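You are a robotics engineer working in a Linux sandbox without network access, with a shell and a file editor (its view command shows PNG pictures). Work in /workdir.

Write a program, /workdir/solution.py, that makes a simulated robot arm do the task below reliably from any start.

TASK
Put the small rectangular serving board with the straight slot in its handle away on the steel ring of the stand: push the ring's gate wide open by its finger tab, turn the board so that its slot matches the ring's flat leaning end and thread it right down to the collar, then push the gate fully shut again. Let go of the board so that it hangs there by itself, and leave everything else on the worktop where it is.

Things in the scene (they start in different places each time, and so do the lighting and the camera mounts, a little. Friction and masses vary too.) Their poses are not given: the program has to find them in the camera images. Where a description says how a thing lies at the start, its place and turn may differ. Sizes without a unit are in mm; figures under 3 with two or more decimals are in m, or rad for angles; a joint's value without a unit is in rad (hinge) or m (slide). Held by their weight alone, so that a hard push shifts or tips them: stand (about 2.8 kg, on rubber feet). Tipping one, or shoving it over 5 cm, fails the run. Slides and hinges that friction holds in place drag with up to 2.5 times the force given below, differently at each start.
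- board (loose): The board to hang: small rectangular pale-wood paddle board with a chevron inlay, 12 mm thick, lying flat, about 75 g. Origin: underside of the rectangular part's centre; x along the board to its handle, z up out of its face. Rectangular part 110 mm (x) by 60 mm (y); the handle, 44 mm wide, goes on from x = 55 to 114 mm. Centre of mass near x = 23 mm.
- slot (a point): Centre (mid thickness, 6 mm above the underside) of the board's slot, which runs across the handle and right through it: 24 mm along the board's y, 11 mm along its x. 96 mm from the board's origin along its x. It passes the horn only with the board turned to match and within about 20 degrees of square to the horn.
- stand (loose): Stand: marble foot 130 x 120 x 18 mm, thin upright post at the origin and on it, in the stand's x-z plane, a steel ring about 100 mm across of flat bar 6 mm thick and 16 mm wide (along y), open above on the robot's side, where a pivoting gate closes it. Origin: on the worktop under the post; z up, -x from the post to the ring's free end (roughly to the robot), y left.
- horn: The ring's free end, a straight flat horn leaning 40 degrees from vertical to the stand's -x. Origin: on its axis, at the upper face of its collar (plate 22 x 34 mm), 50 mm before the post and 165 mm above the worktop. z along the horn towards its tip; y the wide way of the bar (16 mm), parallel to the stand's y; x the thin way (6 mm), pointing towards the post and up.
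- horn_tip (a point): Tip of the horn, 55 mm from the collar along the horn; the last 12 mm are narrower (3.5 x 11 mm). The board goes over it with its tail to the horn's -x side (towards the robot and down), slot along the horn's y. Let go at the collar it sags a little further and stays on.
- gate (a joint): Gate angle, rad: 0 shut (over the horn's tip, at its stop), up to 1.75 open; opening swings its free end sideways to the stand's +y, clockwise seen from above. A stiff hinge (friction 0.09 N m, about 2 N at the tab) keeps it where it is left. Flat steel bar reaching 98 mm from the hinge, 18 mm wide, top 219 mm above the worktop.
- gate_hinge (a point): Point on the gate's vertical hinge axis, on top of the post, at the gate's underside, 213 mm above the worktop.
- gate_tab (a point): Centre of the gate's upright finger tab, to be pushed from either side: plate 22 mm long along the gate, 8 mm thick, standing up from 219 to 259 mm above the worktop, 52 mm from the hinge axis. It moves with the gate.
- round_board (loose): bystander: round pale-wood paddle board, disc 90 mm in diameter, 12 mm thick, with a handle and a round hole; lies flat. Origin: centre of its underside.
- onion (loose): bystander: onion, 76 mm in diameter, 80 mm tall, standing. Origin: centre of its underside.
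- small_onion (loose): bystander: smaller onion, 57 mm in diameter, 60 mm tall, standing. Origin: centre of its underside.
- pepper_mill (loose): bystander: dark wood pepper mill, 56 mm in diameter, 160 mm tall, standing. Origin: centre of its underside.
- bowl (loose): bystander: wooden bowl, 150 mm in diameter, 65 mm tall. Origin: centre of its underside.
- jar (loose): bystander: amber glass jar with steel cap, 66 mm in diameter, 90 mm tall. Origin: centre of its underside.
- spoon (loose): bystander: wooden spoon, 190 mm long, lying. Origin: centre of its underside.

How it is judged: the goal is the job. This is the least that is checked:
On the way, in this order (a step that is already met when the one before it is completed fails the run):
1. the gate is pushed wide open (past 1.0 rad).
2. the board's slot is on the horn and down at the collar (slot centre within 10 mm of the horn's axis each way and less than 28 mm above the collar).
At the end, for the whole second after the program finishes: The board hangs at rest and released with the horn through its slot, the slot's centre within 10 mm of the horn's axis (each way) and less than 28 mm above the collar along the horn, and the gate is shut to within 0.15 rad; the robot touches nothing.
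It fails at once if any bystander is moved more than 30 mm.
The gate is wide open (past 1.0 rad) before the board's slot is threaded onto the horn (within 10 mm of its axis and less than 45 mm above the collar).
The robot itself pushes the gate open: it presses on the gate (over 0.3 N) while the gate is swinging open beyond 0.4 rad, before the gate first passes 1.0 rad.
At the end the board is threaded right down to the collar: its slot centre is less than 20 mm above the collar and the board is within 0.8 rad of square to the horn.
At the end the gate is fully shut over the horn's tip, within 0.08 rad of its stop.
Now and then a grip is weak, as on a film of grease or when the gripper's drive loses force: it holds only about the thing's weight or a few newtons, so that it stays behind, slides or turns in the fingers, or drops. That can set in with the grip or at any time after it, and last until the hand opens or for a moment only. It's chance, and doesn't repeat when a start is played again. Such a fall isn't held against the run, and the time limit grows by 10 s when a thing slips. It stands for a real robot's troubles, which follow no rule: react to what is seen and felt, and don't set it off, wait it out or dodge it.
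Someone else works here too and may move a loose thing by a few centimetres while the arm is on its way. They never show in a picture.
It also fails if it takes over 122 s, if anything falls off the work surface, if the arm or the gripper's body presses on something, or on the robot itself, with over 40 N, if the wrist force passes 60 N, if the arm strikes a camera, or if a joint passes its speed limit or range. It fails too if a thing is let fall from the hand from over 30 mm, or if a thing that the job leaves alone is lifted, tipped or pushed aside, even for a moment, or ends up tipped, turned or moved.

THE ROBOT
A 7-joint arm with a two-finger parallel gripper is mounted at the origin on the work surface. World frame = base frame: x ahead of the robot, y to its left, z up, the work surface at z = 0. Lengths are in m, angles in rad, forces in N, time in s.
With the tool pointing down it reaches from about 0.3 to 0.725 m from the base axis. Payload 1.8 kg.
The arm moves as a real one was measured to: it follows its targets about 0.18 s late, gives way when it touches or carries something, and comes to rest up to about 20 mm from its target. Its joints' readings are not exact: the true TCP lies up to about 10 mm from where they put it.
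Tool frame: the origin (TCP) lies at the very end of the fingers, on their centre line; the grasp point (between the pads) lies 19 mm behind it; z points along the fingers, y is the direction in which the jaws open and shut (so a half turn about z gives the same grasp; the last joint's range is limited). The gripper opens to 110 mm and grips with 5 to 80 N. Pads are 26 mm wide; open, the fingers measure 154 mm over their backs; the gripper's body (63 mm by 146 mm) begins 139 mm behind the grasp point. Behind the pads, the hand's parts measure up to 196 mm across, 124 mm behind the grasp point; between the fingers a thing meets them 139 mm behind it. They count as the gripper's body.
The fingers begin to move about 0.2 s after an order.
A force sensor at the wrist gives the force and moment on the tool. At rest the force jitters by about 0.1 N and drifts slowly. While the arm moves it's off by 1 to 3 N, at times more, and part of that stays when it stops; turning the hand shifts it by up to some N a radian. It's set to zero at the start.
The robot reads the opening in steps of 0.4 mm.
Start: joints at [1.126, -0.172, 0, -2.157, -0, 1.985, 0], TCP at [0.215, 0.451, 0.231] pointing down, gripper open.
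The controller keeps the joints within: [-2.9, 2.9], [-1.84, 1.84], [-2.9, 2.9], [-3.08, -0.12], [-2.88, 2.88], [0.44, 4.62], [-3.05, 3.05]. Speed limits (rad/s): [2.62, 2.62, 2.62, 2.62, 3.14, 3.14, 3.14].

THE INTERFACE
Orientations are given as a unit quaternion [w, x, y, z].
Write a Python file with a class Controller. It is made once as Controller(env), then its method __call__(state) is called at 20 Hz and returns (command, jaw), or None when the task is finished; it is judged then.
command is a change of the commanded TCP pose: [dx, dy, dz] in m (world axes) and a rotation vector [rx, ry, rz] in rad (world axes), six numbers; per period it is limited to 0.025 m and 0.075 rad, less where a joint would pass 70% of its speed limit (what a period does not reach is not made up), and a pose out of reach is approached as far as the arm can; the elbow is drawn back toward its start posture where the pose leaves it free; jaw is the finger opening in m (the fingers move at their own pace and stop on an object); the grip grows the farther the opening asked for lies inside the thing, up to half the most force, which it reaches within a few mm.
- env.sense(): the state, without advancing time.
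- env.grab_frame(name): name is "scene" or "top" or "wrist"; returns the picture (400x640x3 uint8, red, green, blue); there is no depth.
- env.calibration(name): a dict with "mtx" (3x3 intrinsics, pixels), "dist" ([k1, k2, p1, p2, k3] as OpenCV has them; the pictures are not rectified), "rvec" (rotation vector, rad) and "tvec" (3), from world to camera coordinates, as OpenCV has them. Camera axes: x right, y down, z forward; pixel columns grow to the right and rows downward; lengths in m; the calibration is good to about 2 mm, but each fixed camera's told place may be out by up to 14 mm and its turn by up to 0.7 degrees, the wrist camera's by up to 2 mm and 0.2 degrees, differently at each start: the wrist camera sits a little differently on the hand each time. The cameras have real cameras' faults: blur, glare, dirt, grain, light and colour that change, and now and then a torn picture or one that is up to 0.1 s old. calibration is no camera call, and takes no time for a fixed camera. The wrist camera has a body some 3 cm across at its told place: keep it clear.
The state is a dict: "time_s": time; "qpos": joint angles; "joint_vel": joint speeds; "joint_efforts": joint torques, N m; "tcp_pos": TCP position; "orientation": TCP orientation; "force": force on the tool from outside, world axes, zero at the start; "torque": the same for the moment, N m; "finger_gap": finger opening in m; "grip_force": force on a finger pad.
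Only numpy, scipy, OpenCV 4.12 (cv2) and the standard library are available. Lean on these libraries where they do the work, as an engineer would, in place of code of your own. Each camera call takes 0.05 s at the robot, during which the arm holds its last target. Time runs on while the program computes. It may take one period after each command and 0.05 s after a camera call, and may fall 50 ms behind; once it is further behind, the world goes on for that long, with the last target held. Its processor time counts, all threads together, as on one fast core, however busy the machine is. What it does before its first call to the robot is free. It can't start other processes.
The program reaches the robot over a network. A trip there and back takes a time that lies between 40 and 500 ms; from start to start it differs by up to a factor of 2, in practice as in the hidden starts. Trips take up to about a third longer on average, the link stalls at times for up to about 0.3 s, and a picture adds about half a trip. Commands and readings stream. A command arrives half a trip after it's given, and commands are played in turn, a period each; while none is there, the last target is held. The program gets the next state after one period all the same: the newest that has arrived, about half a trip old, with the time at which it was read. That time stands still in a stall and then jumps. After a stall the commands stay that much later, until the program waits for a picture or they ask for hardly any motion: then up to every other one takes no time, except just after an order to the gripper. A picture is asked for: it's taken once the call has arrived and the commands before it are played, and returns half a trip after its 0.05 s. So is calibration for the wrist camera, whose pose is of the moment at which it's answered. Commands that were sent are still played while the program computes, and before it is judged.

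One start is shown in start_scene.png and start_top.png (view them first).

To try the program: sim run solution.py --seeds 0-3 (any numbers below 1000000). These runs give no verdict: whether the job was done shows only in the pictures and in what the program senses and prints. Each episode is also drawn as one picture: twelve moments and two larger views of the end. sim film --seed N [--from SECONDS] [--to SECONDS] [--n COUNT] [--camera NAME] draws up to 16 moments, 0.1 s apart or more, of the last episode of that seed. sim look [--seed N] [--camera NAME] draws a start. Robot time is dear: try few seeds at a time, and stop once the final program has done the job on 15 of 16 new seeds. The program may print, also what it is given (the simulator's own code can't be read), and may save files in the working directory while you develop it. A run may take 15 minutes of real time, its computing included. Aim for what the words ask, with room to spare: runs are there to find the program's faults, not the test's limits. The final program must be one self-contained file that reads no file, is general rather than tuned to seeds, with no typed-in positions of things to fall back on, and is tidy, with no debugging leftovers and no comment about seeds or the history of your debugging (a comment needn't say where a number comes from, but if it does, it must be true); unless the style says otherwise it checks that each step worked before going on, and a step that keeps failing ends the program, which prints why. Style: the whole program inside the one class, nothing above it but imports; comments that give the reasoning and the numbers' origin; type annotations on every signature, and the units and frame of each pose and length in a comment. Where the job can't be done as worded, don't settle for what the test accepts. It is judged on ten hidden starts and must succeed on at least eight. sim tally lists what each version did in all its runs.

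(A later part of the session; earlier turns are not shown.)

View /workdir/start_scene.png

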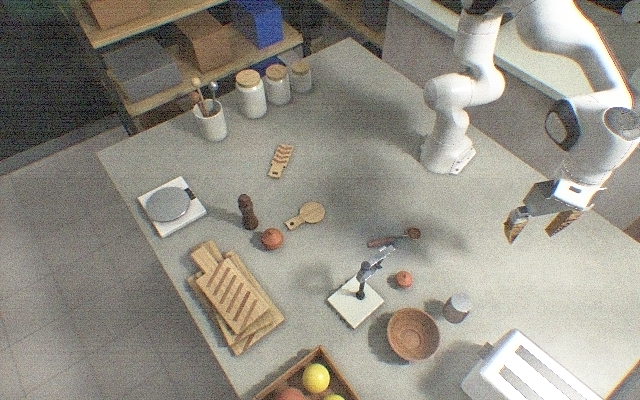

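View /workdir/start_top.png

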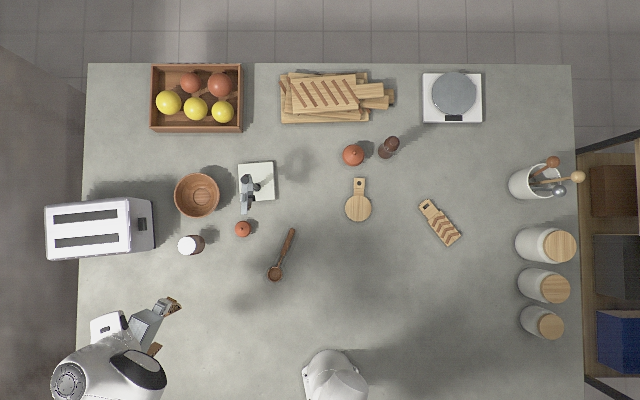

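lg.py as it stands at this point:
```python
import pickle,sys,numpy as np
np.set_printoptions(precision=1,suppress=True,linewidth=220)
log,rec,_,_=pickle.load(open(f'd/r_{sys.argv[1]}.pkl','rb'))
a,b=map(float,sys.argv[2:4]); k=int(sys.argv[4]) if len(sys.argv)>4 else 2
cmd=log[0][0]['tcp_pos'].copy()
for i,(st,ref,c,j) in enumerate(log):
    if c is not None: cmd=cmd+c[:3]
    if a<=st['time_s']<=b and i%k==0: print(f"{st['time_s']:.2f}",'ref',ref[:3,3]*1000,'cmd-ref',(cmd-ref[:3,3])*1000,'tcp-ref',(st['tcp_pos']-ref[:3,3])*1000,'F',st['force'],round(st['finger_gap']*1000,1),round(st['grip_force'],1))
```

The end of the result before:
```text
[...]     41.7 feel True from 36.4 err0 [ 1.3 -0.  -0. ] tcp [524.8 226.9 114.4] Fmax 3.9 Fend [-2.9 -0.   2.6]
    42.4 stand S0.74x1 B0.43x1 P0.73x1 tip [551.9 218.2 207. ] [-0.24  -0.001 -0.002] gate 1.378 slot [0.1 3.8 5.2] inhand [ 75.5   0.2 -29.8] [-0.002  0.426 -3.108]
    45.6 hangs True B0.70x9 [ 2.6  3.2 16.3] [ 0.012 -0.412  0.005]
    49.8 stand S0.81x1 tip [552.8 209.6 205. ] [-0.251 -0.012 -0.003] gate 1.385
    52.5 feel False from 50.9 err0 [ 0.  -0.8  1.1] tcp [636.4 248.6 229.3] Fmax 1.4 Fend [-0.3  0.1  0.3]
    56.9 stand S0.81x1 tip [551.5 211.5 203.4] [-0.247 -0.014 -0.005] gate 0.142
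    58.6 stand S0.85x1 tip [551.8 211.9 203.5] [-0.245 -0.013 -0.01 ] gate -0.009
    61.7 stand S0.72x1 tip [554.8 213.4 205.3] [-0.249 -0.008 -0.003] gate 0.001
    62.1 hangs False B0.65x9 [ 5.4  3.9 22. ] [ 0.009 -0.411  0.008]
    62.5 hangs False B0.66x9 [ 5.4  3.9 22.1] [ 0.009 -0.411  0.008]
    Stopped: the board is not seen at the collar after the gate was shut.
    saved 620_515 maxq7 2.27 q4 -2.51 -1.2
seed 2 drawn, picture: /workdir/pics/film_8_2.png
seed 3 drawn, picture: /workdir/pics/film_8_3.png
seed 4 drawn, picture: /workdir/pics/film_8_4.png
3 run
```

```bash
cd /workdir; python3 vw.py 518_505 58.9 63.5 41.3 493_562 48.6 51.6 70.6 620_515 45.6 62.1 42.4; python3 lg.py 518_505 54 65 6;  python3 lg.py 493_562 25 29 3
```

View /workdir/m.png

```text
54.18 ref [447.1  -7.8 229.7] cmd-ref [-17.1  12.9   0.3] tcp-ref [ 2.7 24.4  0.1] F [2.4 2.  0.5] 50.0 1.3
54.48 ref [447.1  -7.9 229.7] cmd-ref [-17.1  12.9   0.3] tcp-ref [-0.1 24.2 -0.4] F [2.8 1.7 0.4] 50.0 1.3
55.12 ref [446.1 -11.3 229.7] cmd-ref [-17.1  12.9   0.3] tcp-ref [ 0.5 27.4 -0.5] F [2.4 1.7 0.6] 50.0 1.3
55.43 ref [444.7 -18.7 229.7] cmd-ref [-17.1  12.9   0.3] tcp-ref [ 1.6 33.4 -0.5] F [2.5 2.2 0.3] 50.0 1.3
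55.73 ref [444.1 -27.5 229.7] cmd-ref [-17.1  12.9   0.3] tcp-ref [ 0.8 38.1 -0.7] F [2.3 2.4 0.6] 50.0 1.3
56.03 ref [444.5 -34.5 229.7] cmd-ref [-17.1  12.9   0.3] tcp-ref [-1.4 38.1 -0.8] F [ 1.4  2.1 -0.3] 50.0 1.3
56.33 ref [444.9 -37.2 229.7] cmd-ref [-17.1  12.9   0.3] tcp-ref [-4.8 32.4 -1.5] F [-0.3 -0.2 -0.5] 50.0 0.0
56.63 ref [444.9 -37.2 229.7] cmd-ref [-17.1  12.9   0.3] tcp-ref [-8.7 19.8 -3.6] F [-0.  -0.1 -0.3] 50.0 0.0
57.28 ref [445.2 -38.5 229.7] cmd-ref [-17.1  12.9   0.3] tcp-ref [-9.1 18.  -3.5] F [-0.1 -0.5 -0. ] 50.0 0.0
57.58 ref [446.8 -44.1 229.7] cmd-ref [-17.1  12.9   0.3] tcp-ref [-10.7  23.3  -3.5] F [ 0.1  0.3 -0.4] 50.0 0.0
57.88 ref [448.8 -49.5 229.7] cmd-ref [-17.1  12.9   0.3] tcp-ref [-12.9  25.1  -3.4] F [-0.5 -0.1  0.3] 50.0 0.0
58.18 ref [449.3 -50.7 229.7] cmd-ref [-17.1  12.9   0.3] tcp-ref [-13.7  21.3  -3.4] F [ 0.1 -0.1 -0.2] 50.0 0.0
58.48 ref [449.3 -50.7 229.7] cmd-ref [-17.1  12.9   0.3] tcp-ref [-14.   17.8  -3.4] F [-0.2 -0.2 -0.1] 50.0 0.0
59.12 ref [450.4 -53.2 229.7] cmd-ref [-17.1  12.9   0.3] tcp-ref [-15.2  18.4  -3.2] F [-0.1  0.2 -0.1] 50.0 0.0
59.42 ref [452.5 -57.3 229.7] cmd-ref [-17.1  12.9   0.3] tcp-ref [-17.3  21.5  -3.2] F [-0.1 -0.4 -0.2] 50.0 0.0
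59.73 ref [453.1 -58.4 229.7] cmd-ref [-17.1  12.9   0.3] tcp-ref [-18.3  19.   -3.2] F [-0.4  0.  -0. ] 50.0 0.0
60.02 ref [453.1 -58.4 229.7] cmd-ref [-17.1  12.9   0.3] tcp-ref [-18.5  16.1  -3.2] F [-0.5  0.  -0.1] 50.0 0.0
60.67 ref [454.5 -60.8 229.7] cmd-ref [-17.1  12.9   0.3] tcp-ref [-20.   17.2  -2.9] F [-0.2 -0.1 -0.2] 50.0 0.0
60.98 ref [457.  -64.9 229.7] cmd-ref [-17.1  12.9   0.3] tcp-ref [-22.6  20.4  -2.9] F [-0.6 -0.1 -0.2] 50.0 0.0
61.28 ref [457.8 -66.  229.7] cmd-ref [-17.1  12.9   0.3] tcp-ref [-22.7  17.9  -2.7] F [ 0.3  0.1 -0.4] 50.0 0.0
61.57 ref [457.8 -66.  229.7] cmd-ref [-17.1  12.9   0.3] tcp-ref [-21.1  15.1  -2.8] F [-0.1 -0.3 -0.3] 50.0 0.0
62.23 ref [459.4 -68.2 229.7] cmd-ref [-17.1  12.9   0.3] tcp-ref [-22.5  16.2  -2.8] F [-0.   0.   0.1] 50.0 0.0
62.53 ref [462.4 -72.1 229.7] cmd-ref [-17.1  12.9   0.3] tcp-ref [-25.2  19.2  -2.7] F [ 0.1 -0.   0. ] 50.0 0.0
62.83 ref [463.2 -73.2 229.7] cmd-ref [-17.1  12.9   0.3] tcp-ref [-24.1  17.   -2.5] F [ 0.1 -0.  -0.5] 50.0 0.0
63.13 ref [463.2 -73.2 229.7] cmd-ref [-17.1  12.9   0.3] tcp-ref [-21.9  14.1  -2.7] F [-0.   0.1  0.4] 50.0 0.0
25.02 ref [ 539.8 -248.9   35.3] cmd-ref [ 4.  -2.5  1.4] tcp-ref [ 1.3 -8.4  5.2] F [ 0.1 -0.  -0.4] 78.1 0.0
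25.18 ref [ 539.8 -248.9   34.1] cmd-ref [ 3.9 -2.   1.5] tcp-ref [ 1.3 -8.4  6.4] F [ 0.1 -0.1 -0.3] 78.1 0.0
25.33 ref [ 539.8 -248.9   32.9] cmd-ref [ 3.7 -1.9  1.7] tcp-ref [ 1.5 -7.6  7.3] F [ 0.1 -1.   0.3] 78.1 0.0
25.48 ref [ 539.8 -248.9   31.3] cmd-ref [ 3.7 -1.7  1.8] tcp-ref [ 1.  -3.5  6.7] F [ 0.2 -0.1 -0.2] 78.1 0.0
25.62 ref [ 539.8 -248.9   28.3] cmd-ref [ 3.4 -1.4  1.8] tcp-ref [ 0.5 -0.5  7.7] F [-0.  -0.3 -0.3] 78.1 0.0
25.77 ref [ 539.8 -248.9   25.3] cmd-ref [ 3.4 -1.6  1.7] tcp-ref [ 0.4 -0.2  9.7] F [-0.1 -0.  -0.1] 78.1 0.0
25.93 ref [ 539.8 -248.9   22.3] cmd-ref [ 3.4 -1.3  1.6] tcp-ref [ 0.1 -0.7 11.8] F [ 0.1 -0.3 -0. ] 78.1 0.0
26.08 ref [ 539.8 -248.9   19.3] cmd-ref [ 3.6 -1.   1.6] tcp-ref [-0.1 -0.7 13.3] F [-0.5  0.2 -0.8] 78.1 0.0
26.22 ref [ 539.8 -248.9   16.3] cmd-ref [ 3.8 -1.   1.5] tcp-ref [-0.5 -0.3 13.7] F [ 0.   0.2 -0.7] 78.1 0.0
26.38 ref [ 539.8 -248.9   13.3] cmd-ref [ 4.4 -1.3  1.5] tcp-ref [-1.3  0.1 13. ] F [ 0.2 -0.5 -0.2] 78.1 0.0
26.53 ref [ 539.8 -248.9   10.3] cmd-ref [ 5.2 -1.7  1.5] tcp-ref [-2.   0.8 12.4] F [ 0.1  0.  -0.5] 78.1 0.0
26.67 ref [ 539.8 -248.9    7.3] cmd-ref [ 6.2 -2.3  1.5] tcp-ref [-2.6  1.5 12.6] F [ 0.2 -0.2 -0.3] 78.1 0.0
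26.83 ref [ 539.8 -248.9    5. ] cmd-ref [ 7.2 -3.1  1.5] tcp-ref [-3.3  2.2 11.5] F [-0.1  0.2 -0.3] 78.1 0.0
26.98 ref [ 539.8 -248.9    3.5] cmd-ref [ 8.6 -4.   1.4] tcp-ref [-4.   2.5  9.8] F [ 0.1 -0.3 -0.6] 78.1 0.0
27.12 ref [ 539.8 -248.9    2.2] cmd-ref [ 9.8 -4.6  1.4] tcp-ref [-3.9  2.3  8.4] F [-0.2 -0.1 -0.3] 78.1 0.0
27.28 ref [ 539.8 -248.9    0. ] cmd-ref [10.3 -4.8  1.4] tcp-ref [-2.9  1.7  7.7] F [-0.5 -0.  -0.6] 78.1 0.0
27.43 ref [ 539.8 -248.9   -3. ] cmd-ref [10.3 -4.8  1.3] tcp-ref [-1.8  0.9  8.5] F [-0.4 -0.2 -0.6] 78.1 0.1
27.57 ref [ 539.8 -248.9   -6. ] cmd-ref [10.1 -4.7  1.3] tcp-ref [-0.6  0.2 10.6] F [-1.3  0.6  0.8] 78.1 1.0
27.73 ref [ 539.8 -248.9   -9. ] cmd-ref [ 9.7 -4.4  1.2] tcp-ref [ 0.7 -0.6 13.6] F [-0.9  0.1  1.5] 78.1 1.0
27.88 ref [ 539.8 -248.9    3.1] cmd-ref [ 9.7 -4.4  1.2] tcp-ref [ 0.9 -0.7  0.8] F [-2.7  1.1  4.8] 78.1 2.6
28.02 ref [ 539.8 -248.9    3.1] cmd-ref [ 9.7 -4.4  1.2] tcp-ref [ 1.  -0.7  0.6] F [-3.8  1.5  5.9] 78.1 3.2
28.18 ref [ 539.8 -248.9    3.1] cmd-ref [ 9.7 -4.4  1.2] tcp-ref [ 1.1 -0.8  0.3] F [-4.8  2.6  8.1] 78.1 4.3
28.32 ref [ 539.8 -248.9    3.1] cmd-ref [ 9.7 -4.4  1.2] tcp-ref [ 2.1 -1.   1.2] F [-1.7  0.3  2.9] 78.1 1.7
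28.48 ref [ 539.8 -248.9    3.1] cmd-ref [ 9.7 -4.4  1.2] tcp-ref [ 2.7 -1.3  1.7] F [-0.9  0.4  1.2] 78.1 0.8
28.63 ref [ 539.8 -248.9    3.1] cmd-ref [ 9.7 -4.4  1.2] tcp-ref [ 2.7 -1.3  1.7] F [-1.   0.1  0.9] 78.1 0.8
28.76 ref [ 539.8 -248.9    3.1] cmd-ref [ 9.7 -4.4  1.2] tcp-ref [ 2.7 -1.3  1.7] F [-1.   0.5  1.3] 78.1 0.8
28.93 ref [ 539.8 -248.9    3.1] cmd-ref [ 9.7 -4.4  1.2] tcp-ref [ 2.9 -1.5  1.9] F [-1.5 -0.6  0.7] 61.0 1.6
```

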